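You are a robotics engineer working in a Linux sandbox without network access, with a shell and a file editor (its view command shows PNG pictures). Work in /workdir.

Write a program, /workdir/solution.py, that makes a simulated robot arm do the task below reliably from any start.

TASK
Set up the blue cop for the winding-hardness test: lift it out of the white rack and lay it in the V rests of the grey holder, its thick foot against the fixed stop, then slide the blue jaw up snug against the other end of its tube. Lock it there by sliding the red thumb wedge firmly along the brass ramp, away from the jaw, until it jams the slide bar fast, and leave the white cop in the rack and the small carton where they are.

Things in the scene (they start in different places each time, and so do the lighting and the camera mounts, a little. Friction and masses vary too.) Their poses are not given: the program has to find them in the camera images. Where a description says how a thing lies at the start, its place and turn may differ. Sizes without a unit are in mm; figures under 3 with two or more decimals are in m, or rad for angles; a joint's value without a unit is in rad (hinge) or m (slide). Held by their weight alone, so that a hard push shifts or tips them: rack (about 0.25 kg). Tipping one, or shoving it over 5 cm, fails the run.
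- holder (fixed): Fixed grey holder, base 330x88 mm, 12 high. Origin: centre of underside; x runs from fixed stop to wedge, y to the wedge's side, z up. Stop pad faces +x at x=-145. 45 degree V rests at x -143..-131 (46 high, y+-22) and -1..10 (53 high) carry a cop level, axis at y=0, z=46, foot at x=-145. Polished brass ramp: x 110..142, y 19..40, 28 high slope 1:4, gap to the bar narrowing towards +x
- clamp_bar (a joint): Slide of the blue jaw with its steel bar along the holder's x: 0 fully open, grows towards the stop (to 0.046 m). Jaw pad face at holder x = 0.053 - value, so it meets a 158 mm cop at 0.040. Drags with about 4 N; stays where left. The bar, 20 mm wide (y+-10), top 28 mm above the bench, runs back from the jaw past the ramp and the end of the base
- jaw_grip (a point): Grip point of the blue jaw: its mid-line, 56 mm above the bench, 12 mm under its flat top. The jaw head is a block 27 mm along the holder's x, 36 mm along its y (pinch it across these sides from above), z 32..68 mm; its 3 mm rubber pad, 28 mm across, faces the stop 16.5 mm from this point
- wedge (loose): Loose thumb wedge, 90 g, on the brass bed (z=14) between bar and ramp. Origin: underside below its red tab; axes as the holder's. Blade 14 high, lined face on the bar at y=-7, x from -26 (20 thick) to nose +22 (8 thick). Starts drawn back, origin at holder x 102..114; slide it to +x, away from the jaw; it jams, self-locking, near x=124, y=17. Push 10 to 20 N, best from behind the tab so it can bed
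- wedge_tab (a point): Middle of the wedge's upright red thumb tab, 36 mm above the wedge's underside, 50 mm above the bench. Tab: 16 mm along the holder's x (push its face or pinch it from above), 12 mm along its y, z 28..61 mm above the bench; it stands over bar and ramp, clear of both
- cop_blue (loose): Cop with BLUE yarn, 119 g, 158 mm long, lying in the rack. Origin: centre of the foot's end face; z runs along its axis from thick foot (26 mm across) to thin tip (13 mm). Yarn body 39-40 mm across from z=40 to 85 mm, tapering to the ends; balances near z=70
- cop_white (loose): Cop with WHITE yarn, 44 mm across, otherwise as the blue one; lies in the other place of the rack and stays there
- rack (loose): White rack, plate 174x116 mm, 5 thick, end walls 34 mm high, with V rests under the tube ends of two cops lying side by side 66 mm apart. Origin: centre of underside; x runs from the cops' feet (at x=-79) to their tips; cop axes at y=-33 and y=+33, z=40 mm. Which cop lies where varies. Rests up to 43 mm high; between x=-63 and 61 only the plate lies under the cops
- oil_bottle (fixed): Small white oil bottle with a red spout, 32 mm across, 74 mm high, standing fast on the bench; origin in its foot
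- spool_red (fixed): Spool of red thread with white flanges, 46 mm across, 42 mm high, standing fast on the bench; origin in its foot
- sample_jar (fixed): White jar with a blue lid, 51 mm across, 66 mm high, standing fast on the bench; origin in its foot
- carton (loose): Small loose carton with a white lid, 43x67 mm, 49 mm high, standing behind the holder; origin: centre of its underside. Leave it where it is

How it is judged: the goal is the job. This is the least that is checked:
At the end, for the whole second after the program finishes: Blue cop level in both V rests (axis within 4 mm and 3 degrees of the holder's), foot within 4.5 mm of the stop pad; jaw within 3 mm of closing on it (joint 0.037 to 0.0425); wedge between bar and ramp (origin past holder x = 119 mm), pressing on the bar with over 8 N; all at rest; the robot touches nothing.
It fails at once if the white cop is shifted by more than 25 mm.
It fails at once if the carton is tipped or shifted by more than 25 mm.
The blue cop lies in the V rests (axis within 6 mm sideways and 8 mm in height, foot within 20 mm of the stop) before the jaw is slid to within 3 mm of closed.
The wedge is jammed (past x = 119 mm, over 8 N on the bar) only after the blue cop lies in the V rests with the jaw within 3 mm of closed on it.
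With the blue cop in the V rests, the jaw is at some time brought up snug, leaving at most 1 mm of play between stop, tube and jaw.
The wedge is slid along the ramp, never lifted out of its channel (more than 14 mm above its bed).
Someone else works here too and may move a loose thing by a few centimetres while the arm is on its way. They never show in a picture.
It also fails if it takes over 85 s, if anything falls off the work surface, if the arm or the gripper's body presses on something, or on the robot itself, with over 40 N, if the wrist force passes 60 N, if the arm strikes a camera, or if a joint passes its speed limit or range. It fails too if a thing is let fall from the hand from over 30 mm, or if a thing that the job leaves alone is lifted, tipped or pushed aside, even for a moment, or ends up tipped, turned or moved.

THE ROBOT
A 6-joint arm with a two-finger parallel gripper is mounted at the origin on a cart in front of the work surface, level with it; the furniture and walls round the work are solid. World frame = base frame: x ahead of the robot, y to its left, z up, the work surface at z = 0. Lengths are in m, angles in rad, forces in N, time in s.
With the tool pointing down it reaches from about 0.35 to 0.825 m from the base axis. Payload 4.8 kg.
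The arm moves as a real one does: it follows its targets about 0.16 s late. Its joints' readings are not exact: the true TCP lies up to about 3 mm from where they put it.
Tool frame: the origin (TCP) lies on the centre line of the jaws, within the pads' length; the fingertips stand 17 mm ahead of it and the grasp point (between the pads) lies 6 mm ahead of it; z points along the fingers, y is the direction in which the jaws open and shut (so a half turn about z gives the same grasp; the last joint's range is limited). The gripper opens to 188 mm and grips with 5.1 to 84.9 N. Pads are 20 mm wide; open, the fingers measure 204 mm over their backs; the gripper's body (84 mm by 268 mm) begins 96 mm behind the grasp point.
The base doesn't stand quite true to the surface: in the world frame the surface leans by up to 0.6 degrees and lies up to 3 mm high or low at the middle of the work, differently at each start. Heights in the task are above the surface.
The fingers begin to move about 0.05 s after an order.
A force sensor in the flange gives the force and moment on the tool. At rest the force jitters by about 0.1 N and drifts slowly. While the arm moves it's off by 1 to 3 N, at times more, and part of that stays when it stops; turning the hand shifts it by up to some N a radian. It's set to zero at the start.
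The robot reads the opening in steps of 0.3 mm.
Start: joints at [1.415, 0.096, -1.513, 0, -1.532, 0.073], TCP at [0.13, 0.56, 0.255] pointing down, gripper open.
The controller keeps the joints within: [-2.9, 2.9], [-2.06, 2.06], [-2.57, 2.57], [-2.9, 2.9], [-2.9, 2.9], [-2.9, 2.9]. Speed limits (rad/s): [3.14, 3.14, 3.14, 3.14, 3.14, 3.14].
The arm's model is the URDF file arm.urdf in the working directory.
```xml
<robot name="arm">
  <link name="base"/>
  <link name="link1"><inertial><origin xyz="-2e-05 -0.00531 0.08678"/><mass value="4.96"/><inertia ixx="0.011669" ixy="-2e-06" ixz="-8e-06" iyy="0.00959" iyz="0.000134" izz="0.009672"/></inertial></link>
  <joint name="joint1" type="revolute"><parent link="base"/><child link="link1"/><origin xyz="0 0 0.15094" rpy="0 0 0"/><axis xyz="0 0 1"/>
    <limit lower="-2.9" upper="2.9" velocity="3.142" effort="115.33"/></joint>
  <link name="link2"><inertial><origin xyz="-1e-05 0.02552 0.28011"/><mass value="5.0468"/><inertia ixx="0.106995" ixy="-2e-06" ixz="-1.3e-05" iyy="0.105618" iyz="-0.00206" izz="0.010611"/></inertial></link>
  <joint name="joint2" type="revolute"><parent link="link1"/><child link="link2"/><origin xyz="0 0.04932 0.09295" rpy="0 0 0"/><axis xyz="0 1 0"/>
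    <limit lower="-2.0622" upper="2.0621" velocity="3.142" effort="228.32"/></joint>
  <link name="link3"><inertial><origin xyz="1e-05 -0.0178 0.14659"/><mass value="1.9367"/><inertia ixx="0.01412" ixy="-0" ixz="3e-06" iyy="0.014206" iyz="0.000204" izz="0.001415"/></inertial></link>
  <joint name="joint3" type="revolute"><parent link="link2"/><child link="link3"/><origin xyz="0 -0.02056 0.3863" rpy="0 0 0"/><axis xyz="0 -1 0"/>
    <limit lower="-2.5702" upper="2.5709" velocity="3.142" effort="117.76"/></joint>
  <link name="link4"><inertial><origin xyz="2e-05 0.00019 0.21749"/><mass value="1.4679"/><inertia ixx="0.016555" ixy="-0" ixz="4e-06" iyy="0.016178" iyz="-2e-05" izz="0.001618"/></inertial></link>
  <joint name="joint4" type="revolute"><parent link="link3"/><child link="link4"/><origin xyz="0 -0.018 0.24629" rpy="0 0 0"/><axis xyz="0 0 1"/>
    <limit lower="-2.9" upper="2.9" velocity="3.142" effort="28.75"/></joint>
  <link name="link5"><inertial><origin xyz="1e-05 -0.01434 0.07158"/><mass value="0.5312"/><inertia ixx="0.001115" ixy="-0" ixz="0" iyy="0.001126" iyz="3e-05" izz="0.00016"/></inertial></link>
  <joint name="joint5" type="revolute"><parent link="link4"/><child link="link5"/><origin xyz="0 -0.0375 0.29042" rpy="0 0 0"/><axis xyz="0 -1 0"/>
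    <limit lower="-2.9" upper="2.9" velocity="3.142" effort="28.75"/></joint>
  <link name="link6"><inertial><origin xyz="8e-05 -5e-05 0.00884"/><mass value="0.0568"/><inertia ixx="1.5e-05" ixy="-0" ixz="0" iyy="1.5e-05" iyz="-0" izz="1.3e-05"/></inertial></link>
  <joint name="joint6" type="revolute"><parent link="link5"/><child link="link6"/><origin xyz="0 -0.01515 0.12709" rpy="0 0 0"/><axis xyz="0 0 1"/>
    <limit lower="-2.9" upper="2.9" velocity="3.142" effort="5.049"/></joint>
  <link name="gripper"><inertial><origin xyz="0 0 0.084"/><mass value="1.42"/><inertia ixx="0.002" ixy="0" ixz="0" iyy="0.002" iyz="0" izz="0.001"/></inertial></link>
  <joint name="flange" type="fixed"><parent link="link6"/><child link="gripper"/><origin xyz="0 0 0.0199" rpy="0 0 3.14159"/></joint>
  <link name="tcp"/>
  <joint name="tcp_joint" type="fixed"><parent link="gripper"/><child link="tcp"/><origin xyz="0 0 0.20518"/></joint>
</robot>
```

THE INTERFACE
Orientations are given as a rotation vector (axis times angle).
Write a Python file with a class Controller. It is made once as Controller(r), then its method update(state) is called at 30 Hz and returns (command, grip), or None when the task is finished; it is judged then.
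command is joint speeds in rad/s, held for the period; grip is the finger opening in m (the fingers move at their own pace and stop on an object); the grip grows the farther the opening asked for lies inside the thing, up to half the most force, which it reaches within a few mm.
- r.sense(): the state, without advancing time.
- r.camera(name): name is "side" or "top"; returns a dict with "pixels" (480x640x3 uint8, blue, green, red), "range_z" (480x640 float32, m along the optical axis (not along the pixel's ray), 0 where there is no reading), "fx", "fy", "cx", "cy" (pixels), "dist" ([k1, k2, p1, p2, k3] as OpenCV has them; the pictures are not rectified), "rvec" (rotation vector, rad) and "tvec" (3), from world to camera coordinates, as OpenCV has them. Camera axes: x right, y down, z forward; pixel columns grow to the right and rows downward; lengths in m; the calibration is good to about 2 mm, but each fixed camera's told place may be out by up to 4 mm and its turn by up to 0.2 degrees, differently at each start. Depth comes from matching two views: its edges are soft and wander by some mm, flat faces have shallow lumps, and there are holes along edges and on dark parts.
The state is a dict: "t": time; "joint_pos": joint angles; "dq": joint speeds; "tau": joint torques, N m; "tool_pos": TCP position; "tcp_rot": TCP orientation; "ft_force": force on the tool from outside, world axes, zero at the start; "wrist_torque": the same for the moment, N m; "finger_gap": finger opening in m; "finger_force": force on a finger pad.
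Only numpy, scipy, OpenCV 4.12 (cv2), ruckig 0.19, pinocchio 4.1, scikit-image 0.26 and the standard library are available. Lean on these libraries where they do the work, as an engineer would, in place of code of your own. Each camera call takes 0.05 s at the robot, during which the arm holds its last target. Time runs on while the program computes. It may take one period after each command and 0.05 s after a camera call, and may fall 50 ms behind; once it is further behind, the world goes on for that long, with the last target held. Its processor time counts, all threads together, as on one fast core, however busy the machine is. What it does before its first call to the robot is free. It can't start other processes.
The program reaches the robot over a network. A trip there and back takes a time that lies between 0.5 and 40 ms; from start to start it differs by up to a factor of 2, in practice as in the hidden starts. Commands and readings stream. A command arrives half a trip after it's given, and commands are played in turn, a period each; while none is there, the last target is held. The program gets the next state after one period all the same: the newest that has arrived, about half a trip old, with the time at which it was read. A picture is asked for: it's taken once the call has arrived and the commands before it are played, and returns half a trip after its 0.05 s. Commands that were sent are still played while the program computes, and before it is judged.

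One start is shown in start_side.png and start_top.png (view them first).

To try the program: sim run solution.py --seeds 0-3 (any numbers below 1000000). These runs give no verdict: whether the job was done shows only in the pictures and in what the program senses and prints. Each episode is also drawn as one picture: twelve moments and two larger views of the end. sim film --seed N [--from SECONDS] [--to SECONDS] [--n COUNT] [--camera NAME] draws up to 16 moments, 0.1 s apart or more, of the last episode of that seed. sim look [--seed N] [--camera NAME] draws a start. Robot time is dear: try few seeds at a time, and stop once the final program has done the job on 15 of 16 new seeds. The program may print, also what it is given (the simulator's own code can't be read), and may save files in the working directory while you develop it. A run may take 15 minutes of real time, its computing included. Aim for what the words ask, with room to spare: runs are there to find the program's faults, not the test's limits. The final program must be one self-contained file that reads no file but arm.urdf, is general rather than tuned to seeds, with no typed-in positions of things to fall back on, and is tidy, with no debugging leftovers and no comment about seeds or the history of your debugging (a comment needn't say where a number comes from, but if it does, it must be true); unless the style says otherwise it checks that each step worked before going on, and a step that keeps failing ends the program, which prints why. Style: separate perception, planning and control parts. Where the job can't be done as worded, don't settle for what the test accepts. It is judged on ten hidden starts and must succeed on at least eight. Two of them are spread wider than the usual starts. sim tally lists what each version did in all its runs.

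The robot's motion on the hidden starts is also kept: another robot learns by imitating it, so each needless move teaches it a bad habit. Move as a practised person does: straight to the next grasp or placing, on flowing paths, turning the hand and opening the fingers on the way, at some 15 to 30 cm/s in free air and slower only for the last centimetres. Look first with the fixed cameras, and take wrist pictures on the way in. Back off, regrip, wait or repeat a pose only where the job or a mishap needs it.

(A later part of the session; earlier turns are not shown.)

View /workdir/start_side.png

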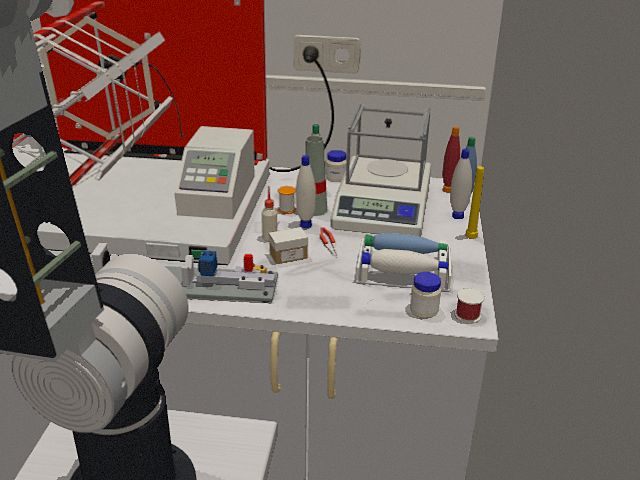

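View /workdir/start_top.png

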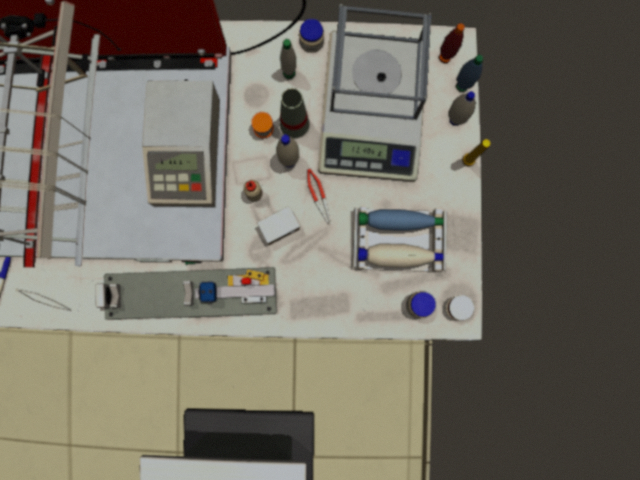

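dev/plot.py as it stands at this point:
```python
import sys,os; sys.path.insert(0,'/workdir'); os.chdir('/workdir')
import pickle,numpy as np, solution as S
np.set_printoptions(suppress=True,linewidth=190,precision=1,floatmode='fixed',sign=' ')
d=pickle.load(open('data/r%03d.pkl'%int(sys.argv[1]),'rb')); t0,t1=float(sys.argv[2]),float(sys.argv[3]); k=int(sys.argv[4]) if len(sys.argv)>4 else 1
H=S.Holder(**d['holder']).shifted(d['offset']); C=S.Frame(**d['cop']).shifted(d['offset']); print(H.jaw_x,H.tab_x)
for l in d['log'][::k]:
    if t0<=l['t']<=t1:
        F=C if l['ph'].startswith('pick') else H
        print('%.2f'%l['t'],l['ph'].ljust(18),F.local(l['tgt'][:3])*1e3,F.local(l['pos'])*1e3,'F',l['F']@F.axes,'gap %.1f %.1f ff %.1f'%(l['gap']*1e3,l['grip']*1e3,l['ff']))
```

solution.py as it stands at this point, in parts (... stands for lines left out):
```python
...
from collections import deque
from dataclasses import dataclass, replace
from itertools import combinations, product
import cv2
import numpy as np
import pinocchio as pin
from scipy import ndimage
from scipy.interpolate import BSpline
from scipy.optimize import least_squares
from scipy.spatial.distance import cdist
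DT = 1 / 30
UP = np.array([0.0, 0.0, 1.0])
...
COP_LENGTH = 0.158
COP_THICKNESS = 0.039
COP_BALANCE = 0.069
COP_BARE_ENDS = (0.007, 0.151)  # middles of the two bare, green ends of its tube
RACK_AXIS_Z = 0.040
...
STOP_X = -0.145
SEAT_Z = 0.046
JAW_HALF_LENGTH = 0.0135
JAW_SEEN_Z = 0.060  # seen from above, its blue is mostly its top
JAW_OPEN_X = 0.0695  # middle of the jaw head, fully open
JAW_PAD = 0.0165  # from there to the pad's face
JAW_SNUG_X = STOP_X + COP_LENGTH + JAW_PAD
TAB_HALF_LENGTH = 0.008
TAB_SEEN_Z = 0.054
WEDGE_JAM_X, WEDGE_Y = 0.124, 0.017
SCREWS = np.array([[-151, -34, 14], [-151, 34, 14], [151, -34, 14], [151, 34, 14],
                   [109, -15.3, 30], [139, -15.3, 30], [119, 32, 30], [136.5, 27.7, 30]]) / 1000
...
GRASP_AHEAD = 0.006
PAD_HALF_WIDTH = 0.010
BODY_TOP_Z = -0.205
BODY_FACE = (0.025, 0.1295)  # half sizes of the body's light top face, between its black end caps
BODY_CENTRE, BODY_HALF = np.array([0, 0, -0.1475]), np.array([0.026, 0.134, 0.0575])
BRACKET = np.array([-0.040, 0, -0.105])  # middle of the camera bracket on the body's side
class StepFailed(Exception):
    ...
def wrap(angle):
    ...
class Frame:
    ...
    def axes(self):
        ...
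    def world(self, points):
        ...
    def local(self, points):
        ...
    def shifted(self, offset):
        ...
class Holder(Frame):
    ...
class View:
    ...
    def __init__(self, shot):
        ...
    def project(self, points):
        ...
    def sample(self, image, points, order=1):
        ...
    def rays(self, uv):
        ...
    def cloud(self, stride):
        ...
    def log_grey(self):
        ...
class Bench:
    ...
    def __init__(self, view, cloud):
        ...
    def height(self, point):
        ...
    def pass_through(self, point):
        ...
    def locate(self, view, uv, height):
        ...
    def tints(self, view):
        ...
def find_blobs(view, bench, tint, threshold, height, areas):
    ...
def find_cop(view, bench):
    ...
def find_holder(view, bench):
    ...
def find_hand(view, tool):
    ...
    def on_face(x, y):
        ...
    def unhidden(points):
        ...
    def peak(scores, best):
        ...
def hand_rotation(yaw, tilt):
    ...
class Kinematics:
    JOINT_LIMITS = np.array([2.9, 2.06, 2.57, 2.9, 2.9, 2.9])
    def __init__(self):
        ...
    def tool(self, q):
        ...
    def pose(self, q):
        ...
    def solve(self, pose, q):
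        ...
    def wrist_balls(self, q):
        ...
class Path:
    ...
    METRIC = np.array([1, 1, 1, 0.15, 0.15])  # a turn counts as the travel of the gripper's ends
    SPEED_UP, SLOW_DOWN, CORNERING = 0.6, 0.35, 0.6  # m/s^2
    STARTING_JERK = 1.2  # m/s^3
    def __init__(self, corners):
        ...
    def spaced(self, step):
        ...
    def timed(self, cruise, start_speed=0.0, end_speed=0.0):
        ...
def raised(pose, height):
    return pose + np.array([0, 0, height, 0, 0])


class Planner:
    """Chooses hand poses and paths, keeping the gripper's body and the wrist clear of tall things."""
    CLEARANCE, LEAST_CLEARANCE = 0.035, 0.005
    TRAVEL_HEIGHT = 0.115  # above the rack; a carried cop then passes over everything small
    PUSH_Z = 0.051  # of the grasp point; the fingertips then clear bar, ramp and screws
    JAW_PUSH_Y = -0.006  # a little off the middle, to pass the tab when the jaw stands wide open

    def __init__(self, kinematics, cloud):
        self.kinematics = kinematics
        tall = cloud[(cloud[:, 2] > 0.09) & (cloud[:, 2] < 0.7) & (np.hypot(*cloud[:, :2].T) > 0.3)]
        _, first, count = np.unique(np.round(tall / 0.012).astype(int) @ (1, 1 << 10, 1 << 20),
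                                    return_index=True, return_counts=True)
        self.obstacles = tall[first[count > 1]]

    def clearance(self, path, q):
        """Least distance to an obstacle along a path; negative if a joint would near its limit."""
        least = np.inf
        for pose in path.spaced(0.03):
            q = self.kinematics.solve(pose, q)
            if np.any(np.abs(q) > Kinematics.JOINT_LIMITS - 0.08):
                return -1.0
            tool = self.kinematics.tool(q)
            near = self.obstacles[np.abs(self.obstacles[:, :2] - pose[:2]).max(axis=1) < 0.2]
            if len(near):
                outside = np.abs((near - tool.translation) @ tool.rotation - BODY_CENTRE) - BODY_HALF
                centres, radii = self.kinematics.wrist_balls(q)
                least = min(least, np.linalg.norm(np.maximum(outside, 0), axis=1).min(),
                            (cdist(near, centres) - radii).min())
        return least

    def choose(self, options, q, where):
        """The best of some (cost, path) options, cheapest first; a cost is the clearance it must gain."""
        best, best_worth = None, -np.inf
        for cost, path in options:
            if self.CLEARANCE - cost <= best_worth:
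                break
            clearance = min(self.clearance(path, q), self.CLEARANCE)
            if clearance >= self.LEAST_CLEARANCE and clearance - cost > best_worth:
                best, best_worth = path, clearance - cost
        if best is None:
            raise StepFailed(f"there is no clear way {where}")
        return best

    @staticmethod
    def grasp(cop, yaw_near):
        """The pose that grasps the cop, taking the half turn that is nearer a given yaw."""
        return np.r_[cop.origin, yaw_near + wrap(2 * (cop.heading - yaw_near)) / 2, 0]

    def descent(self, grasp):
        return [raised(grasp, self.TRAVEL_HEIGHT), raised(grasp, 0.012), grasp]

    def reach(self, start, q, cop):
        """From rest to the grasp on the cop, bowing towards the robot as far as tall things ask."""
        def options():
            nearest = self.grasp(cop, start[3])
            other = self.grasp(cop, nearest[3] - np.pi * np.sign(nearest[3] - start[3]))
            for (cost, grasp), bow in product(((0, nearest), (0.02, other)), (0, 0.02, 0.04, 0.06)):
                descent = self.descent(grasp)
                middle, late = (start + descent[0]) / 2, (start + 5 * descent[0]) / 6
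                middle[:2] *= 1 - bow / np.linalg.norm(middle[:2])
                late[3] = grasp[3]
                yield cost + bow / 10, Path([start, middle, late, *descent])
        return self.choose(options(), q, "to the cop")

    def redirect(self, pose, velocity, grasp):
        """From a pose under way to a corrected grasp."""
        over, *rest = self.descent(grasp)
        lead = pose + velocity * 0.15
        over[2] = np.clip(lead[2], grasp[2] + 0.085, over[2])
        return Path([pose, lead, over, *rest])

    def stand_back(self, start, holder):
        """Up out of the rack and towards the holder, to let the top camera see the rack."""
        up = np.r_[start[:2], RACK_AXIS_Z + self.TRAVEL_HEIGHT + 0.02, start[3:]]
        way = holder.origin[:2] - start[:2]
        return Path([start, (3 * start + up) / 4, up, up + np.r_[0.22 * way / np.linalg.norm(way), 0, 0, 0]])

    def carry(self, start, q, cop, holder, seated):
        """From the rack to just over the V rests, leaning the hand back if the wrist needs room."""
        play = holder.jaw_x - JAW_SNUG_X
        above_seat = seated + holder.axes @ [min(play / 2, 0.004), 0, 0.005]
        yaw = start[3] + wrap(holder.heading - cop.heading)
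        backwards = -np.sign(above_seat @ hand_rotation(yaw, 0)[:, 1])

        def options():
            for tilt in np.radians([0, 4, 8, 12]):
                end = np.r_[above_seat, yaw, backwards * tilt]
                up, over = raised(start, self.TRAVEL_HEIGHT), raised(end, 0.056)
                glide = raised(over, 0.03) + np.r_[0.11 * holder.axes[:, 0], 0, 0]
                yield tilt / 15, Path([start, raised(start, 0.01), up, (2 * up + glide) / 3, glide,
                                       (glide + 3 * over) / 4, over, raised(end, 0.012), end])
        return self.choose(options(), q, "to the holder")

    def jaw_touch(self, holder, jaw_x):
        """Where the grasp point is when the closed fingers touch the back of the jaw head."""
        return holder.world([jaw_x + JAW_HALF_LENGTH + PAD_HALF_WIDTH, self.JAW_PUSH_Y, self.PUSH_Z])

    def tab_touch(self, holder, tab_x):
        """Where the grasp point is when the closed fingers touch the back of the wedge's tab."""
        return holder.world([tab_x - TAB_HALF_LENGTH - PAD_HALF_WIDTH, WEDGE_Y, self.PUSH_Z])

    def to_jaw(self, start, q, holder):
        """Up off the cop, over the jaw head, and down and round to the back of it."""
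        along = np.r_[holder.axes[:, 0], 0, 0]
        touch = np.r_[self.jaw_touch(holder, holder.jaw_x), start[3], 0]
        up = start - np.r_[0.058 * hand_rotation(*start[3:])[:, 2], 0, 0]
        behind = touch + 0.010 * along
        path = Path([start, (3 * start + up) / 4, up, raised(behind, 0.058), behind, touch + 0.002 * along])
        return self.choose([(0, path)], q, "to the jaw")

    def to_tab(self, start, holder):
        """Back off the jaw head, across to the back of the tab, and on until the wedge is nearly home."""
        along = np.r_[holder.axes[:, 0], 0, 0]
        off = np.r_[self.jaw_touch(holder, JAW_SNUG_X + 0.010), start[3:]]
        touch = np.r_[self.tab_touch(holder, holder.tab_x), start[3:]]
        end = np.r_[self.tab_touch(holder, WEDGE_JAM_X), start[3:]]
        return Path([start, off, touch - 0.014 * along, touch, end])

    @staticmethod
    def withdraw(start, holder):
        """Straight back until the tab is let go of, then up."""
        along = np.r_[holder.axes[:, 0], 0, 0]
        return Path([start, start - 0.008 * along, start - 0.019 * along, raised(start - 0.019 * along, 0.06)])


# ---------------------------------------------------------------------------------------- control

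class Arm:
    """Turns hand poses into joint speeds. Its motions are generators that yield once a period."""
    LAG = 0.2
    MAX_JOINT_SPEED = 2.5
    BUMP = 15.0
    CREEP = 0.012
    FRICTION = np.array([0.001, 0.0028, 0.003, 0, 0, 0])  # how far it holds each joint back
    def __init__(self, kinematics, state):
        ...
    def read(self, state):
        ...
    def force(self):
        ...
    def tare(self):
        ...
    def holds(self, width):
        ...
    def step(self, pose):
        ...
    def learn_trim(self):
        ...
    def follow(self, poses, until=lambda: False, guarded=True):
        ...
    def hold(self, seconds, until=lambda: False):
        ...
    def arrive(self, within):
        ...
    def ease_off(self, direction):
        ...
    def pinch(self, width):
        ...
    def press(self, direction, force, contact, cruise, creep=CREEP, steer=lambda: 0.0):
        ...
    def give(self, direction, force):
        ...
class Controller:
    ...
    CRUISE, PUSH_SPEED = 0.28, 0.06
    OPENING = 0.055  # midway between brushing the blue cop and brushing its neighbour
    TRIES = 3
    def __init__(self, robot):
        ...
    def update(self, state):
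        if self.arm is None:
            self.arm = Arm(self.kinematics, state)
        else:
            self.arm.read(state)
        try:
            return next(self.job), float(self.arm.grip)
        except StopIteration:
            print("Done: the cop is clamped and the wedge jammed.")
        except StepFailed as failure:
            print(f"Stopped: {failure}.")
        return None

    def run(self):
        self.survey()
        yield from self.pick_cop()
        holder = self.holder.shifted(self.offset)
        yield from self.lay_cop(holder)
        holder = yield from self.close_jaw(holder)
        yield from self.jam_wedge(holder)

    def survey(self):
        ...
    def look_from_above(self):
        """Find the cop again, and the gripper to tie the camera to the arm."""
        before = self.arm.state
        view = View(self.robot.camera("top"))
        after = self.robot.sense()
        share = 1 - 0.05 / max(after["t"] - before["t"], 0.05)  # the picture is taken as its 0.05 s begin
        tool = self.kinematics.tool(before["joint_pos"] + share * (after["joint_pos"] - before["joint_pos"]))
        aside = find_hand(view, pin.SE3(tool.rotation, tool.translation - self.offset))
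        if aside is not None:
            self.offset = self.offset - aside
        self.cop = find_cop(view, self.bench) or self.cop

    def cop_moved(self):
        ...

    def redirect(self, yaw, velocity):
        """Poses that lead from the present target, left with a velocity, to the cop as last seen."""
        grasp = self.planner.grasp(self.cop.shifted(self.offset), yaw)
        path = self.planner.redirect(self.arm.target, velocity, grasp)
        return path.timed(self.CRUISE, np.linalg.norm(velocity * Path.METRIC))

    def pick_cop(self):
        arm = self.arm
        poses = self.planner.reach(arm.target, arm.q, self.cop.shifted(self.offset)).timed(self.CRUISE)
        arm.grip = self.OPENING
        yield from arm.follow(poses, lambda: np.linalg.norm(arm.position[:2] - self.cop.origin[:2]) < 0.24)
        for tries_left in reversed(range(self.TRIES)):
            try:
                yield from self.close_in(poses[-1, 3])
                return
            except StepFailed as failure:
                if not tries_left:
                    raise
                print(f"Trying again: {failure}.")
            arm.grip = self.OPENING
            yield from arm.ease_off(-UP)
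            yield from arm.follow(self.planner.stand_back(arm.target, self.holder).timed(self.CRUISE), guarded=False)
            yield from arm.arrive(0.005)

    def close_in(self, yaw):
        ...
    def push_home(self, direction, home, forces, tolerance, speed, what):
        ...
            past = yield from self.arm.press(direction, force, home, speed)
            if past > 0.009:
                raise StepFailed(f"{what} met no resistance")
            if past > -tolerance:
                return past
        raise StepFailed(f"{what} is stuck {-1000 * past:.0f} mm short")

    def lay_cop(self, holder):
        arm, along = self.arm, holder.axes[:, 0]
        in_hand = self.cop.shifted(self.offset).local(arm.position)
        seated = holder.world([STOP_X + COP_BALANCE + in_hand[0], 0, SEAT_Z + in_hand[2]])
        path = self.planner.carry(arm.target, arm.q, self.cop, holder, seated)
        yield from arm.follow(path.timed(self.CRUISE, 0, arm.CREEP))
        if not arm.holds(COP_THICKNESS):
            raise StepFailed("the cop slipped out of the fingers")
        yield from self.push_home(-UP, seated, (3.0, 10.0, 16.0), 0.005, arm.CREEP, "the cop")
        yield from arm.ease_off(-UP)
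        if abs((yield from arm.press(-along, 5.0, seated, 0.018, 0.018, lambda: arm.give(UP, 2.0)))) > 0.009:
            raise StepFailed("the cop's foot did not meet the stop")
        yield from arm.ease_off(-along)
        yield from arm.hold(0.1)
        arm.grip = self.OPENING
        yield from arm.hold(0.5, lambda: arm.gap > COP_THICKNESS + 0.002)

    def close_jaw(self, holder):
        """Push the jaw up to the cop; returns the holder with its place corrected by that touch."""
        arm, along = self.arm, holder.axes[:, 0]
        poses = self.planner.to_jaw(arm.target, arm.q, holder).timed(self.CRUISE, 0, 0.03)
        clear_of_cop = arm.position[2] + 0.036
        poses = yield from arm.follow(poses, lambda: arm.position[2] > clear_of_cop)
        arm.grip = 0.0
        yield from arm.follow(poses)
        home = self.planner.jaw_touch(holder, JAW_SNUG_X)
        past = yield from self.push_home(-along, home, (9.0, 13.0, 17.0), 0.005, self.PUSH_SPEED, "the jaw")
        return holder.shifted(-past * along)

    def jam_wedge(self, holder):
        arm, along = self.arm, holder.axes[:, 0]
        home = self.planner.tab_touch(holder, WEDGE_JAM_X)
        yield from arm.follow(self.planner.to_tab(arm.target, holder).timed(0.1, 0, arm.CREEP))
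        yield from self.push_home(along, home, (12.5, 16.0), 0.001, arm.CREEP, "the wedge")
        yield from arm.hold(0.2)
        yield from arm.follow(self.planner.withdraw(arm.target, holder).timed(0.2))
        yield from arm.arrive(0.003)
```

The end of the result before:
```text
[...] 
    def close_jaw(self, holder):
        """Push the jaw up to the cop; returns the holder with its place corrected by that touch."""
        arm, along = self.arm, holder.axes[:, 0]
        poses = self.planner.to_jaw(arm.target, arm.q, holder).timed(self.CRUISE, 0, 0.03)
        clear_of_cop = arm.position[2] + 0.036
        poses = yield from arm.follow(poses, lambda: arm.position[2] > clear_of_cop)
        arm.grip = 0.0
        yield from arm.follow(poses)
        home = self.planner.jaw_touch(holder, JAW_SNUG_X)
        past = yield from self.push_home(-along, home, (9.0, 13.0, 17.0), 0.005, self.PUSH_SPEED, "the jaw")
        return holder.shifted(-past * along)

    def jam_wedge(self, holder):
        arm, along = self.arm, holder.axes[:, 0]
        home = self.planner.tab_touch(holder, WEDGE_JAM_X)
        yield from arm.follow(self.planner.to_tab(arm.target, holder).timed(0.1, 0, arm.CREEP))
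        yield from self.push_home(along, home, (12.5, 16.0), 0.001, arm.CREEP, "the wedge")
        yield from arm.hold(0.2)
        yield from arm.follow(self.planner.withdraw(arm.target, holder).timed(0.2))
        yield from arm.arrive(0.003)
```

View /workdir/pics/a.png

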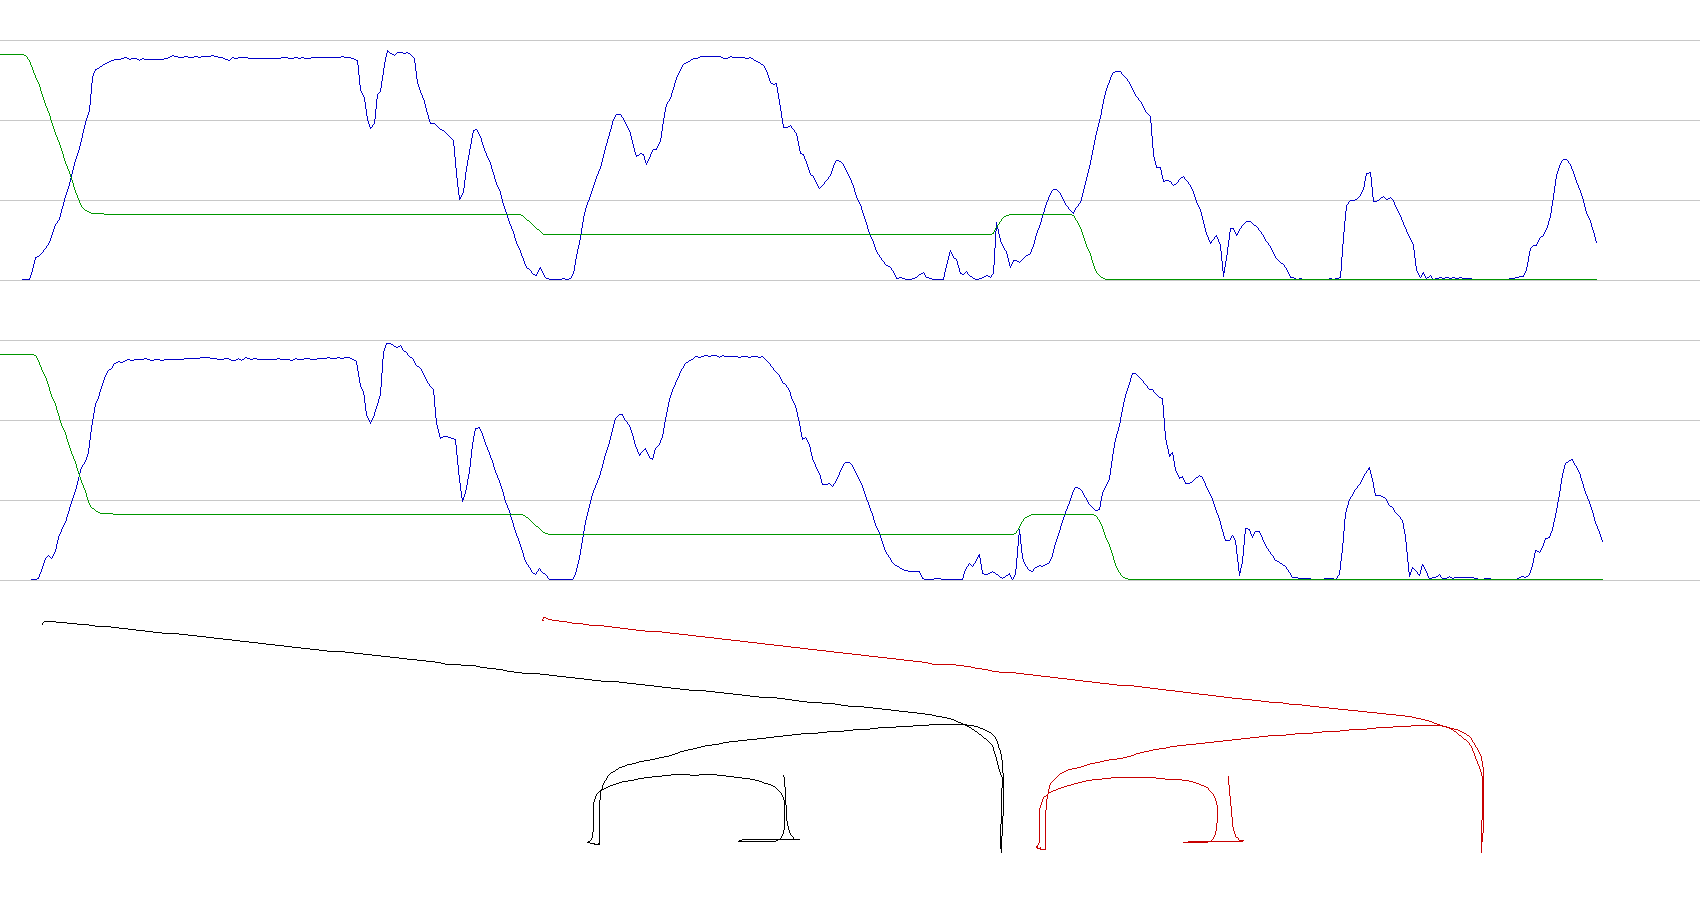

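```bash
cd /workdir; python dev/plot.py 17 9.1 10.6 1; python - <<'E'
import pickle,numpy as np,sys
sys.path.insert(0,'/workdir'); import solution as S
for n in range(1,18):
    d=pickle.load(open('/workdir/data/r%03d.pkl'%n,'rb')); H=S.Holder(**d['holder']); L=[l for l in d['log'] if l['ph'].startswith('close_jaw/push')]
    x=np.array([H.local(l['pos'])[0] for l in L]); F=np.array([l['F']@H.axes[:,0] for l in L]); m=(x-x[-1]>.001)&(x-x[-1]<.006)
    print(n,'drag median %.1f max %.1f'%(np.median(F[m]),F[x-x[-1]>.001].max()),'last 4 ticks moved %.2f mm'%((x[-5]-x[-1])*1e3))
E
```

```text
0.04839256528621869 0.110211891654652
9.12 lay_cop/ease_off   [-73.7   0.0  43.8] [-73.9   0.3  43.4] F [-0.9  1.1  4.5] gap 38.3 35.0 ff 42.5
9.16 lay_cop/ease_off   [-73.7   0.0  43.8] [-74.0   0.6  43.2] F [-1.3  1.8  3.5] gap 38.3 35.0 ff 42.5
9.19 lay_cop/press      [-74.2   0.0  43.9] [-74.1   0.7  42.9] F [-1.6  1.9  5.6] gap 38.3 35.0 ff 42.5
9.22 lay_cop/press      [-74.8   0.0  44.0] [-74.1   0.8  42.9] F [-1.6  1.1  7.5] gap 38.3 35.0 ff 42.5
9.26 lay_cop/press      [-75.4   0.0  44.1] [-74.1   0.8  42.8] F [-1.7  0.6  8.9] gap 38.3 35.0 ff 42.5
9.29 lay_cop/press      [-76.0   0.0  44.2] [-74.1   0.8  42.8] F [-1.8  0.3 10.1] gap 38.3 35.0 ff 42.5
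9.32 lay_cop/press      [-76.6   0.0  44.4] [-74.1   0.8  42.8] F [-1.7  0.2 10.8] gap 38.3 35.0 ff 42.5
9.36 lay_cop/press      [-77.2   0.0  44.5] [-74.1   0.8  42.8] F [-0.8  0.4 11.6] gap 38.3 35.0 ff 42.5
9.39 lay_cop/press      [-77.8   0.0  44.6] [-74.2   0.8  42.8] F [-0.6  0.5 11.9] gap 38.3 35.0 ff 42.5
9.43 lay_cop/press      [-78.4   0.0  44.8] [-74.1   0.8  42.8] F [-0.8  0.1 11.5] gap 38.3 35.0 ff 42.5
9.46 lay_cop/press      [-79.0   0.0  44.9] [-74.2   0.8  42.8] F [-0.2  0.1 10.9] gap 38.3 35.0 ff 42.4
9.49 lay_cop/press      [-79.6   0.0  45.0] [-74.2   0.8  42.8] F [-0.4 -0.5 10.0] gap 38.3 35.0 ff 42.4
9.53 lay_cop/press      [-80.2   0.0  45.1] [-74.2   0.8  42.8] F [-0.1 -0.5  9.2] gap 38.3 35.0 ff 42.4
9.56 lay_cop/press      [-80.8   0.0  45.3] [-74.2   0.8  42.8] F [-0.2 -0.3  8.6] gap 38.3 35.0 ff 42.4
9.59 lay_cop/press      [-81.4   0.0  45.4] [-74.2   0.8  42.9] F [-0.2 -0.3  7.9] gap 38.3 35.0 ff 42.4
9.62 lay_cop/press      [-82.0   0.0  45.4] [-74.2   0.8  42.8] F [ 0.4 -0.2  7.3] gap 38.3 35.0 ff 42.4
9.66 lay_cop/press      [-82.6   0.0  45.5] [-74.7   0.8  42.9] F [ 1.6  0.0  7.3] gap 38.3 35.0 ff 42.4
9.69 lay_cop/press      [-83.2   0.0  45.6] [-75.4   0.8  42.9] F [ 1.1  0.6  6.3] gap 38.3 35.0 ff 42.4
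9.72 lay_cop/press      [-83.8   0.0  45.7] [-75.9   0.8  42.8] F [ 1.2  0.6  6.1] gap 38.3 35.0 ff 42.4
9.76 lay_cop/press      [-84.4   0.0  45.7] [-76.6   0.8  42.8] F [ 1.4 -0.1  5.1] gap 38.3 35.0 ff 42.4
9.79 lay_cop/press      [-85.0   0.0  45.7] [-77.7   0.8  42.8] F [ 0.2  0.7  2.9] gap 38.3 35.0 ff 42.4
9.82 lay_cop/press      [-85.6   0.0  45.7] [-77.9   0.8  42.8] F [ 2.8  1.1  1.9] gap 38.3 35.0 ff 42.4
9.86 lay_cop/press      [-86.2   0.0  45.7] [-78.0   0.7  43.0] F [ 2.9  1.0  1.5] gap 38.3 35.0 ff 42.4
9.89 lay_cop/press      [-86.8   0.0  45.7] [-78.0   0.7  43.3] F [ 3.1  0.7  1.4] gap 38.3 35.0 ff 42.4
9.93 lay_cop/ease_off   [-82.4   0.0  45.7] [-78.1   0.6  43.7] F [ 7.0  2.0  1.1] gap 38.3 35.0 ff 42.4
9.96 lay_cop/ease_off   [-78.1   0.0  45.7] [-78.2   0.5  43.9] F [ 9.3  2.9  1.0] gap 38.3 35.0 ff 42.4
9.99 lay_cop/hold       [-78.1   0.0  45.7] [-78.2   0.5  44.0] F [ 9.4  3.3  1.0] gap 38.3 35.0 ff 42.4
10.03 lay_cop/hold       [-78.1   0.0  45.7] [-78.1   0.4  44.0] F [ 9.0  3.2  1.1] gap 38.3 35.0 ff 42.4
10.06 lay_cop/hold       [-78.1   0.0  45.7] [-78.1   0.5  43.9] F [ 5.5  2.1  1.2] gap 38.3 35.0 ff 42.4
10.09 lay_cop/hold       [-78.1   0.0  45.7] [-78.0   0.7  43.9] F [ 2.4  1.2  0.9] gap 38.3 55.0 ff 42.4
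10.12 lay_cop/hold       [-78.1   0.0  45.7] [-77.9   0.7  43.9] F [ 2.8  0.8  1.1] gap 38.3 55.0 ff 42.4
10.16 lay_cop/hold       [-78.1   0.0  45.7] [-78.1   0.5  43.8] F [ 3.9  0.4  1.8] gap 39.1 55.0 ff 0.1
10.19 close_jaw/follow   [-78.1   0.0  45.8] [-80.1  -0.2  43.8] F [-1.2 -0.3  1.9] gap 43.7 55.0 ff 0.0
10.22 close_jaw/follow   [-78.1   0.0  46.0] [-80.9  -0.6  43.9] F [-0.3 -0.3  1.6] gap 49.0 55.0 ff 0.0
10.26 close_jaw/follow   [-78.1   0.0  46.3] [-81.5  -0.8  44.1] F [-0.5 -0.0  1.3] gap 52.0 55.0 ff 0.0
10.29 close_jaw/follow   [-78.1   0.0  46.8] [-81.8  -0.9  44.3] F [-0.1  0.1  1.1] gap 53.6 55.0 ff 0.0
10.32 close_jaw/follow   [-78.1   0.0  47.6] [-81.9  -0.8  44.6] F [-0.7 -0.1  1.0] gap 54.4 55.0 ff 0.0
10.36 close_jaw/follow   [-78.1   0.0  48.6] [-81.7  -0.5  45.1] F [ 0.1  0.1  1.1] gap 54.7 55.0 ff 0.0
10.39 close_jaw/follow   [-78.1   0.0  49.9] [-81.4  -0.2  45.5] F [ 0.5 -0.6  0.6] gap 54.9 55.0 ff 0.0
10.43 close_jaw/follow   [-78.1   0.0  51.7] [-81.0  -0.1  45.9] F [ 0.6 -0.3  0.9] gap 54.9 55.0 ff 0.0
10.46 close_jaw/follow   [-78.1   0.0  53.8] [-80.7   0.2  46.3] F [ 0.1  0.2  0.9] gap 54.9 55.0 ff 0.0
10.49 close_jaw/follow   [-78.1   0.0  56.4] [-80.3   0.4  46.9] F [ 0.0 -0.7  0.9] gap 54.9 55.0 ff 0.0
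10.53 close_jaw/follow   [-78.1   0.0  59.5] [-80.0   0.3  47.9] F [ 0.3 -1.9  0.9] gap 54.9 55.0 ff 0.0
10.56 close_jaw/follow   [-78.1   0.0  63.1] [-79.7   0.3  49.4] F [ 0.3 -0.4  1.2] gap 54.9 55.0 ff 0.0
10.59 close_jaw/follow   [-78.1   0.0  67.3] [-79.5   0.6  51.4] F [ 0.3 -1.3 -0.2] gap 54.9 55.0 ff 0.0
1 drag median 3.6 max 6.4 last 4 ticks moved 0.73 mm
2 drag median 4.2 max 6.4 last 4 ticks moved 2.31 mm
3 drag median 4.8 max 5.8 last 4 ticks moved 2.71 mm
4 drag median 5.0 max 6.9 last 4 ticks moved 1.61 mm
5 drag median 3.7 max 8.3 last 4 ticks moved 1.01 mm
6 drag median 3.8 max 4.4 last 4 ticks moved 1.03 mm
7 drag median 3.5 max 6.0 last 4 ticks moved 1.29 mm
8 drag median 3.4 max 4.2 last 4 ticks moved 1.93 mm
9 drag median 4.0 max 6.8 last 4 ticks moved 1.29 mm
10 drag median 4.0 max 7.7 last 4 ticks moved 1.35 mm
11 drag median 4.2 max 5.5 last 4 ticks moved 1.15 mm
12 drag median 3.1 max 4.9 last 4 ticks moved 0.86 mm
13 drag median 3.4 max 4.8 last 4 ticks moved 0.58 mm
14 drag median 3.9 max 6.4 last 4 ticks moved 1.25 mm
15 drag median 4.3 max 5.8 last 4 ticks moved 1.06 mm
16 drag median 3.9 max 6.7 last 4 ticks moved 1.99 mm
17 drag median 4.4 max 7.4 last 4 ticks moved 1.62 mm
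```

```bash
cd /workdir; python - <<'E'
s=open('solution.py').read()
def rep(a,b):
    global s
    assert a in s,a
    s=s.replace(a,b)
rep("(9.0, 13.0, 17.0)","(11.0, 15.0, 19.0)")
rep('''        except StopIteration:
            print("Done: the cop is clamped and the wedge jammed.")
''','''        except StopIteration as done:
            print(f"Done: the cop is clamped and the wedge was driven home with {done.value:.0f} N.")
''')
rep('''        yield from self.jam_wedge(holder)
''','''        return (yield from self.jam_wedge(holder))
''')
rep('''    def jam_wedge(self, holder):
''','''    def jam_wedge(self, holder):
        """Push the wedge home and leave it; returns the force it took."""
''')
rep('''        yield from arm.hold(0.2)
''','''        yield from arm.hold(0.2)
        force = -arm.force @ along
        if force < 10:
            raise StepFailed("the wedge gave way")
''')
rep('''        yield from arm.arrive(0.003)
''','''        yield from arm.arrive(0.003)
        return force
''')
rep('''    def lay_cop(self, holder):
''','''    def lay_cop(self, holder):
        """Carry the cop over, lower it into the V rests, slide it to the stop and let go."""
''')
rep('''    def pick_cop(self):
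''','''    def pick_cop(self):
        """Grasp the cop at its balance point; after a miss, stand back and look again."""
''')
rep("# how far it holds each joint back","# how far friction holds each joint back")
rep("# the picture is taken as its 0.05 s begin","# the picture is 0.05 s older than `after`")
open('solution.py','w').write(s)
E
sed -n '1,/^class Planner/p' solution.py; awk 'length>118' solution.py; wc -l solution.py
```

```bash
cd /workdir; sim run solution.py --seeds 2000-2007
```

```text
"""Clamp the blue cop in the hardness-test holder.

Perception finds the bench, the holder and the cop in the fixed cameras' pictures, and ties the top
camera to the arm by finding the gripper in it. Planning lays flowing paths that keep clear of what
the camera saw. Control follows them and finishes every contact by feel.
Lengths are in m, angles in rad, forces in N. A hand pose is (x, y, z, yaw, tilt): the grasp point,
the heading of the tool's x axis, and the hand's turn about that axis away from straight down.
"""
from collections import deque
from dataclasses import dataclass, replace
from itertools import combinations, product

import cv2
import numpy as np
import pinocchio as pin
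from scipy import ndimage
from scipy.interpolate import BSpline
from scipy.optimize import least_squares
from scipy.spatial.distance import cdist

DT = 1 / 30
UP = np.array([0.0, 0.0, 1.0])

# The cop, measured from its foot.
COP_LENGTH = 0.158
COP_THICKNESS = 0.039
COP_BALANCE = 0.069
COP_BARE_ENDS = (0.007, 0.151)  # middles of the two bare, green ends of its tube
RACK_AXIS_Z = 0.040

# The holder, in its own frame.
STOP_X = -0.145
SEAT_Z = 0.046
JAW_HALF_LENGTH = 0.0135
JAW_SEEN_Z = 0.060  # seen from above, its blue is mostly its top
JAW_OPEN_X = 0.0695  # middle of the jaw head, fully open
JAW_PAD = 0.0165  # from there to the pad's face
JAW_SNUG_X = STOP_X + COP_LENGTH + JAW_PAD
TAB_HALF_LENGTH = 0.008
TAB_SEEN_Z = 0.054
WEDGE_JAM_X, WEDGE_Y = 0.124, 0.017
SCREWS = np.array([[-151, -34, 14], [-151, 34, 14], [151, -34, 14], [151, 34, 14],
                   [109, -15.3, 30], [139, -15.3, 30], [119, 32, 30], [136.5, 27.7, 30]]) / 1000

# The hand, in the tool frame.
GRASP_AHEAD = 0.006
PAD_HALF_WIDTH = 0.010
BODY_TOP_Z = -0.205
BODY_FACE = (0.025, 0.1295)  # half sizes of the body's light top face, between its black end caps
BODY_CENTRE, BODY_HALF = np.array([0, 0, -0.1475]), np.array([0.026, 0.134, 0.0575])
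BRACKET = np.array([-0.040, 0, -0.105])  # middle of the camera bracket on the body's side


class StepFailed(Exception):
    """A step of the job did not work; the message says why."""


def wrap(angle):
    return (angle + np.pi) % (2 * np.pi) - np.pi


@dataclass
class Frame:
    """A level frame: its origin and the heading of its x axis."""
    origin: np.ndarray
    heading: float

    @property
    def axes(self):
        return pin.utils.rotate("z", self.heading)

    def world(self, points):
        return self.origin + np.asarray(points) @ self.axes.T

    def local(self, points):
        return (np.asarray(points) - self.origin) @ self.axes

    def shifted(self, offset):
        return replace(self, origin=self.origin + offset)


@dataclass
class Holder(Frame):
    """The holder's frame, with the places of the jaw head and of the wedge's tab along its x."""
    jaw_x: float
    tab_x: float


# ------------------------------------------------------------------------------------- perception

class View:
    """One picture with its camera's geometry."""

    def __init__(self, shot):
        self.pixels, self.depth = shot["pixels"], shot["range_z"]
        self.matrix = np.array([[shot["fx"], 0, shot["cx"]], [0, shot["fy"], shot["cy"]], [0, 0, 1]])
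        self.dist, self.rvec, self.tvec = (np.asarray(shot[k], float) for k in ("dist", "rvec", "tvec"))
        self.rotation = cv2.Rodrigues(self.rvec)[0]
        self.centre = -self.rotation.T @ self.tvec

    def project(self, points):
        flat = np.ascontiguousarray(points.reshape(-1, 3))
        uv = cv2.projectPoints(flat, self.rvec, self.tvec, self.matrix, self.dist)[0]
        return uv.reshape(points.shape[:-1] + (2,))

    def sample(self, image, points, order=1):
        """Values of an image where the world points appear."""
        uv = self.project(points)
        return ndimage.map_coordinates(image, [uv[..., 1], uv[..., 0]], order=order, mode="nearest")

    def rays(self, uv):
        """World directions through pixels, scaled to unit depth."""
        flat = cv2.undistortPointsIter(np.asarray(uv, float).reshape(-1, 1, 2), self.matrix, self.dist,
                                       None, None, (cv2.TERM_CRITERIA_COUNT, 10, 0)).reshape(-1, 2)
        return np.c_[flat, np.ones(len(flat))] @ self.rotation

    def cloud(self, stride):
        """World points of the depth map, less those smeared out behind the edges of nearer things."""
        nearest = cv2.erode(np.where(self.depth > 0, self.depth, np.float32(np.inf)), np.ones((5, 5), np.uint8))
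        v, u = np.nonzero(((self.depth > 0) & (self.depth < nearest + 0.05))[::stride, ::stride])
        u, v = u * stride, v * stride
        return self.centre + self.rays(np.c_[u, v]) * self.depth[v, u, None]

    def log_grey(self):
        return np.log(cv2.cvtColor(self.pixels, cv2.COLOR_BGR2GRAY).astype(np.float32) + 20)


class Bench:
    """The work surface as one camera sees it: its plane, and its colour as a white reference."""

    def __init__(self, view, cloud):
        reach = np.hypot(cloud[:, 0], cloud[:, 1])
        points = cloud[(np.abs(cloud[:, 2]) < 0.02) & (reach > 0.35) & (reach < 0.85)]
        if len(points) < 200:
            raise StepFailed("the bench is not in view")
        design = np.c_[points[:, :2], np.ones(len(points))]
        self.plane = np.array([0, 0, np.median(points[:, 2])])
        for band in (0.008, 0.006, 0.005, 0.004):
            on = np.abs(design @ self.plane - points[:, 2]) < band
            self.plane = np.linalg.lstsq(design[on], points[on, 2], rcond=None)[0]
        u, v = np.round(view.project(points[on][::10])).astype(int).T
        white = np.median(view.pixels[v, u], axis=0)
        self.balance = (white.mean() / white).astype(np.float32)

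    def height(self, point):
        return point[..., :2] @ self.plane[:2] + self.plane[2]

    def pass_through(self, point):
        self.plane[2] += point[2] - self.height(point)

    def locate(self, view, uv, height):
        """World points of pixels that show something at a known height above the bench."""
        rays = view.rays(uv)
        drop = self.height(view.centre) + height - view.centre[2]
        return view.centre + rays * (drop / (rays[:, 2] - rays[:, :2] @ self.plane[:2]))[:, None]

    def tints(self, view):
        """Maps of how blue, how green and how red each pixel is, whatever its brightness."""
        b, g, r = cv2.split(cv2.transform(cv2.blur(view.pixels, (3, 3)).astype(np.float32),
                                          np.diag(self.balance)))
        scale = 1 / (np.maximum(np.maximum(b, g), r) + 15)
        return (b - np.maximum(g, r)) * scale, (g - np.maximum(b, r)) * scale, (r - np.maximum(b, g)) * scale


def find_blobs(view, bench, tint, threshold, height, areas):
    """(position, pixel count) of each tinted patch that lies about the given height above the bench."""
    _, labels, stats, _ = cv2.connectedComponentsWithStats((tint > threshold).astype(np.uint8))
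    blobs = []
    for label, (u0, v0, width, rows, area) in enumerate(stats):
        if label == 0 or not areas[0] <= area <= areas[1]:
            continue
        v, u = np.nonzero(labels[v0:v0 + rows, u0:u0 + width] == label)
        u, v = u + u0, v + v0
        uv = np.average(np.c_[u, v], axis=0, weights=np.minimum(tint[v, u] - threshold, threshold / 2))
        point = bench.locate(view, uv, height)[0]
        depths = view.depth[v, u][view.depth[v, u] > 0]
        if len(depths) and abs(view.centre[2] + view.rays(uv)[0, 2] * np.median(depths) - point[2]) > 0.04:
            continue
        blobs.append((point, area))
    return blobs


def find_cop(view, bench):
    """Frame of the blue cop (origin at its balance point, x towards the tip), or None if not seen."""
    blue, green, _ = bench.tints(view)
    ends = find_blobs(view, bench, green, 0.14, RACK_AXIS_Z + 0.002, (8, 250))
    span = COP_BARE_ENDS[1] - COP_BARE_ENDS[0]
    for (foot, _), (tip, _) in combinations(sorted(ends, key=lambda end: -end[1]), 2):
        length = np.linalg.norm(tip - foot)
        if abs(length - span) > 0.012:
            continue
        yarn = np.linspace(foot, tip, 22)[3:-3] + 0.008 * UP
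        if np.mean(view.sample(blue, yarn) > 0.06) > 0.5:
            axis = (tip - foot) / length
            origin = (foot + tip) / 2 + axis * (COP_BALANCE - np.mean(COP_BARE_ENDS))
            origin[2] = bench.height(origin) + RACK_AXIS_Z
            return Frame(origin, np.arctan2(axis[1], axis[0]))
    return None


def find_holder(view, bench):
    """The holder: guessed from a blue jaw with a red tab near it, then fitted to its dark screws."""
    blue, _, red = bench.tints(view)
    grey = view.log_grey()
    spots = np.clip(cv2.GaussianBlur(grey, (0, 0), 2.4) - cv2.GaussianBlur(grey, (0, 0), 1.0), -0.2, 0.2)
    jaws = find_blobs(view, bench, blue, 0.2, JAW_SEEN_Z, (120, 520))
    tabs = find_blobs(view, bench, red, 0.45, TAB_SEEN_Z, (20, 160))
    guesses = []
    for (jaw, _), (tab, _) in product(jaws, tabs):
        apart = tab[:2] - jaw[:2]
        if not 0.028 < np.linalg.norm(apart) < 0.105:
            continue
        rough = np.arctan2(apart[1], apart[0]) - np.arcsin(WEDGE_Y / np.linalg.norm(apart))
        shifts = np.array(list(product(np.arange(0.018, JAW_OPEN_X + 0.005, 0.0015), (-0.0015, 0, 0.0015), [0])))
        for heading in rough + np.radians(np.arange(-9, 9, 0.4)):
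            about_jaw = Frame(np.r_[jaw[:2], bench.height(jaw)], heading)
            scores = view.sample(spots, about_jaw.world(SCREWS - shifts[:, None])).sum(axis=1)
            guesses.append((scores.max(), about_jaw.world(-shifts[scores.argmax()]), heading, jaw, tab))
    if not guesses:
        raise StepFailed("the holder's blue jaw and red tab are not in view")
    _, origin, heading, jaw, tab = max(guesses, key=lambda guess: guess[0])

    window = np.array(list(product(*[np.arange(-0.004, 0.0041, 0.0005)] * 2, [0])))
    around = Frame(origin, heading).world(SCREWS[:, None] + window)
    darkness = view.sample(spots, around)
    weights = np.maximum(darkness - 0.6 * darkness.max(axis=1, keepdims=True), 1e-9)
    seen = view.project((around * weights[..., None]).sum(axis=1) / weights.sum(axis=1)[:, None])
    fit = least_squares(lambda p: (view.project(Frame(p[:3], p[3]).world(SCREWS)) - seen).ravel(),
                        np.r_[origin, heading], loss="soft_l1", f_scale=0.2, x_scale=0.001)
    matched = (np.hypot(*fit.fun.reshape(-1, 2).T) < 1.0) & (darkness.max(axis=1) > 0.03)
    if matched.sum() < 6:
        raise StepFailed("the holder's screws do not match its model")
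    frame = Frame(fit.x[:3], fit.x[3])
    bench.pass_through(frame.origin)  # the screws' spacing gives the distance better than the depth map
    jaw, tab = (frame.local(bench.locate(view, view.project(point), height))[0]
                for point, height in ((jaw, JAW_SEEN_Z), (tab, TAB_SEEN_Z)))
    return Holder(frame.origin, frame.heading, jaw[0], tab[0])


def find_hand(view, tool):
    """How far to the side of a given tool pose the camera sees the gripper, or None if it does not.

    The edges of the top face of the gripper's body are searched for across and along it.
    """
    def on_face(x, y):
        x, y = np.broadcast_arrays(x, y)
        return np.stack([x, y, np.full(x.shape, BODY_TOP_Z)], axis=-1) @ tool.rotation.T + tool.translation

    def unhidden(points):
        depth = view.sample(view.depth, points, order=0)
        return ~np.any((depth > 0) & (depth < points @ view.rotation[2] + view.tvec[2] - 0.04), axis=0)

    def peak(scores, best):
        near = slice(max(best - 4, 0), best + 5)
        return np.average(shifts[near], weights=(scores[near] - scores[near].min()) ** 2 + 1e-9)

    grey = view.log_grey()
    x_axis, y_axis = tool.rotation.T[:2]
    half_width, half_length = BODY_FACE
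    shifts = np.arange(-0.014, 0.01401, 0.0005)

    # An end is a fall in brightness to a black cap, with nothing as dark just inside it.
    caps, falls = np.zeros(len(shifts)), np.zeros(len(shifts))
    for side in (-1, 1):
        edge = on_face(np.linspace(-0.014, 0.014, 9), side * half_length + shifts[:, None])
        outward = np.array([0.002, 0.0012, -0.0012, -0.003, -0.006, -0.009, -0.012])[:, None, None, None]
        levels = view.sample(grey, edge + side * outward * y_axis)
        shown = unhidden(edge)
        cap_level = levels[0][:, shown].min(initial=np.inf)
        inside = np.minimum(levels[3:].min(axis=0), cap_level + 1.2)
        caps += np.mean(np.maximum(inside - levels[0], 0) * shown, axis=1)
        falls += np.mean((levels[2] - levels[1]) * shown, axis=1)

    # A long side is any step in brightness, but a fall where the body's shaded flank shows beyond it.
    sides = np.zeros(len(shifts))
    for side in (-1, 1):
        edge = on_face(side * half_width + shifts[:, None], np.outer((-1, 1), np.linspace(0.05, 0.12, 12)).ravel())
        outward = side * x_axis
        fall = view.sample(grey, edge - 0.0012 * outward) - view.sample(grey, edge + 0.0012 * outward)
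        flank_shows = (view.centre - tool.translation) @ outward > 2 * half_width
        step = np.maximum(fall, 0) if flank_shows else np.abs(fall)
        sides += np.mean(np.tanh(step / 0.3) * unhidden(edge), axis=1)

    if caps.max() < 0.2 or sides.max() < 0.25:
        return None
    return peak(sides, sides.argmax()) * x_axis + peak(falls, caps.argmax()) * y_axis


# --------------------------------------------------------------------------------------- planning

def hand_rotation(yaw, tilt):
    return pin.utils.rotate("z", yaw) @ pin.utils.rotate("x", np.pi + tilt)


class Kinematics:
    JOINT_LIMITS = np.array([2.9, 2.06, 2.57, 2.9, 2.9, 2.9])

    def __init__(self):
        self.model = pin.buildModelFromUrdf("arm.urdf")
        self.data = self.model.createData()
        self.tcp = self.model.getFrameId("tcp")

    def tool(self, q):
        pin.framesForwardKinematics(self.model, self.data, q)
        return self.data.oMf[self.tcp].copy()

    def pose(self, q):
        tool = self.tool(q)
        x, y, z = tool.rotation.T
        return np.r_[tool.translation + GRASP_AHEAD * z, np.arctan2(x[1], x[0]), np.arcsin(-y[2])]

    def solve(self, pose, q):
        """Joint angles for a hand pose, starting from nearby ones."""
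        rotation = hand_rotation(*pose[3:])
        position = pose[:3] - GRASP_AHEAD * rotation[:, 2]
        for _ in range(20):
            tool = self.tool(q)
            error = np.r_[position - tool.translation, pin.log3(rotation @ tool.rotation.T)]
            if np.abs(error).max() < 1e-6:
                break
            jacobian = pin.computeFrameJacobian(self.model, self.data, q, self.tcp, pin.LOCAL_WORLD_ALIGNED)
            q = q + np.clip(np.linalg.solve(jacobian, error), -0.3, 0.3)
        return q

    def wrist_balls(self, q):
        """Centres and radii of balls that fill the wrist's column, its motor and the camera bracket."""
        tool, joint = self.tool(q), self.data.oMi[5]
        column = np.linspace(tool.act(BODY_TOP_Z * UP), joint.act(np.array([0, -0.015, 0])), 6)
        motor = [joint.act(np.array([0, y, 0])) for y in np.linspace(-0.005, 0.075, 5)]
        return np.r_[column, motor, [tool.act(BRACKET)]], np.r_[[0.028] * 6, [0.037] * 5, 0.028]


class Path:
    """A smooth curve that rounds off the corners of a chain of hand poses."""
    METRIC = np.array([1, 1, 1, 0.15, 0.15])  # a turn counts as the travel of the gripper's ends
    SPEED_UP, SLOW_DOWN, CORNERING = 0.6, 0.35, 0.6  # m/s^2
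    STARTING_JERK = 1.2  # m/s^3

    def __init__(self, corners):
        knots = np.r_[0, 0, np.linspace(0, 1, len(corners) - 1), 1, 1]
        curve, u = BSpline(knots, np.array(corners), 2), np.linspace(0, 1, 600)
        self.poses = curve(u)
        self.arc = np.r_[0, np.cumsum(np.linalg.norm(np.diff(self.poses * self.METRIC, axis=0), axis=1))]
        first, second = curve(u, 1) * self.METRIC, curve(u, 2) * self.METRIC
        rate = np.sum(first ** 2, axis=1, keepdims=True) + 1e-12
        sideways = second - first * np.sum(first * second, axis=1, keepdims=True) / rate
        self.bend = np.linalg.norm(sideways / rate, axis=1)

    def spaced(self, step):
        """Poses along the path, at most a given distance apart."""
        return self.poses[np.searchsorted(self.arc, np.linspace(0, self.arc[-1], 2 + int(self.arc[-1] / step)))]

    def timed(self, cruise, start_speed=0.0, end_speed=0.0):
        """Poses along the path, one for each control period."""
        arc = self.arc
        easing_in = start_speed + np.cbrt(4.5 * self.STARTING_JERK * arc ** 2)
        squared = np.minimum(np.minimum(cruise, easing_in) ** 2, self.CORNERING / (self.bend + 1e-6))
        squared[-1] = end_speed ** 2
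        gain, loss = 2 * self.SPEED_UP * arc, 2 * self.SLOW_DOWN * arc
        squared = np.minimum.accumulate(squared - gain) + gain
        squared = np.minimum.accumulate((squared + loss)[::-1])[::-1] - loss
        speed = np.sqrt(np.maximum(np.maximum(squared, start_speed ** 2 - 2 * gain), 1e-6))
        times = np.r_[0, np.cumsum(2 * np.diff(arc) / (speed[1:] + speed[:-1]))]
        ticks = np.linspace(0, times[-1], max(round(times[-1] / DT), 1) + 1)[1:]
        return np.stack([np.interp(ticks, times, column) for column in self.poses.T], axis=1)


def raised(pose, height):
    return pose + np.array([0, 0, height, 0, 0])


class Planner:
788 solution.py
```

```text
seed 2000: ran (17.37 s, 0.06 s of it while the program computed)
  peaks (forces smoothed over 0.04 s; joint_speed as a share of its limit): {'wrist_N': 15.88, 'joint_speed': 0.27}
  printed:
    Done: the cop is clamped and the wedge was driven home with 15 N.
seed 2001: ran (17.62 s, 0.07 s of it while the program computed)
  peaks (forces smoothed over 0.04 s; joint_speed as a share of its limit): {'wrist_N': 14.76, 'joint_speed': 0.27}
  printed:
    Done: the cop is clamped and the wedge was driven home with 14 N.
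seed 2002: ran (17.54 s)
  peaks (forces smoothed over 0.04 s; joint_speed as a share of its limit): {'wrist_N': 15.74, 'joint_speed': 0.32}
  printed:
    Done: the cop is clamped and the wedge was driven home with 15 N.
seed 2003: ran (17.19 s, 0.05 s of it while the program computed)
  peaks (forces smoothed over 0.04 s; joint_speed as a share of its limit): {'wrist_N': 16.35, 'joint_speed': 0.32}
  printed:
    Done: the cop is clamped and the wedge was driven home with 15 N.
seed 2004: ran (16.77 s)
  peaks (forces smoothed over 0.04 s; joint_speed as a share of its limit): {'wrist_N': 17.07, 'joint_speed': 0.3}
  printed:
    Done: the cop is clamped and the wedge was driven home with 15 N.
seed 2005: ran (17.14 s)
  peaks (forces smoothed over 0.04 s; joint_speed as a share of its limit): {'wrist_N': 15.93, 'joint_speed': 0.28}
  printed:
    Done: the cop is clamped and the wedge was driven home with 14 N.
seed 2006: ran (16.92 s, 0.06 s of it while the program computed)
  peaks (forces smoothed over 0.04 s; joint_speed as a share of its limit): {'wrist_N': 15.92, 'joint_speed': 0.29}
  printed:
    Done: the cop is clamped and the wedge was driven home with 15 N.
seed 2007: ran (17.37 s)
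  peaks (forces smoothed over 0.04 s; joint_speed as a share of its limit): {'wrist_N': 17.01, 'joint_speed': 0.29}
  printed:
    Done: the cop is clamped and the wedge was driven home with 16 N.
seed 2000 drawn, picture: /workdir/pics/film_53_2000.png
seed 2001 drawn, picture: /workdir/pics/film_53_2001.png
seed 2002 drawn, picture: /workdir/pics/film_53_2002.png
seed 2003 drawn, picture: /workdir/pics/film_53_2003.png
seed 2004 drawn, picture: /workdir/pics/film_53_2004.png
seed 2005 drawn, picture: /workdir/pics/film_53_2005.png
seed 2006 drawn, picture: /workdir/pics/film_53_2006.png
seed 2007 drawn, picture: /workdir/pics/film_53_2007.png
8 run
```

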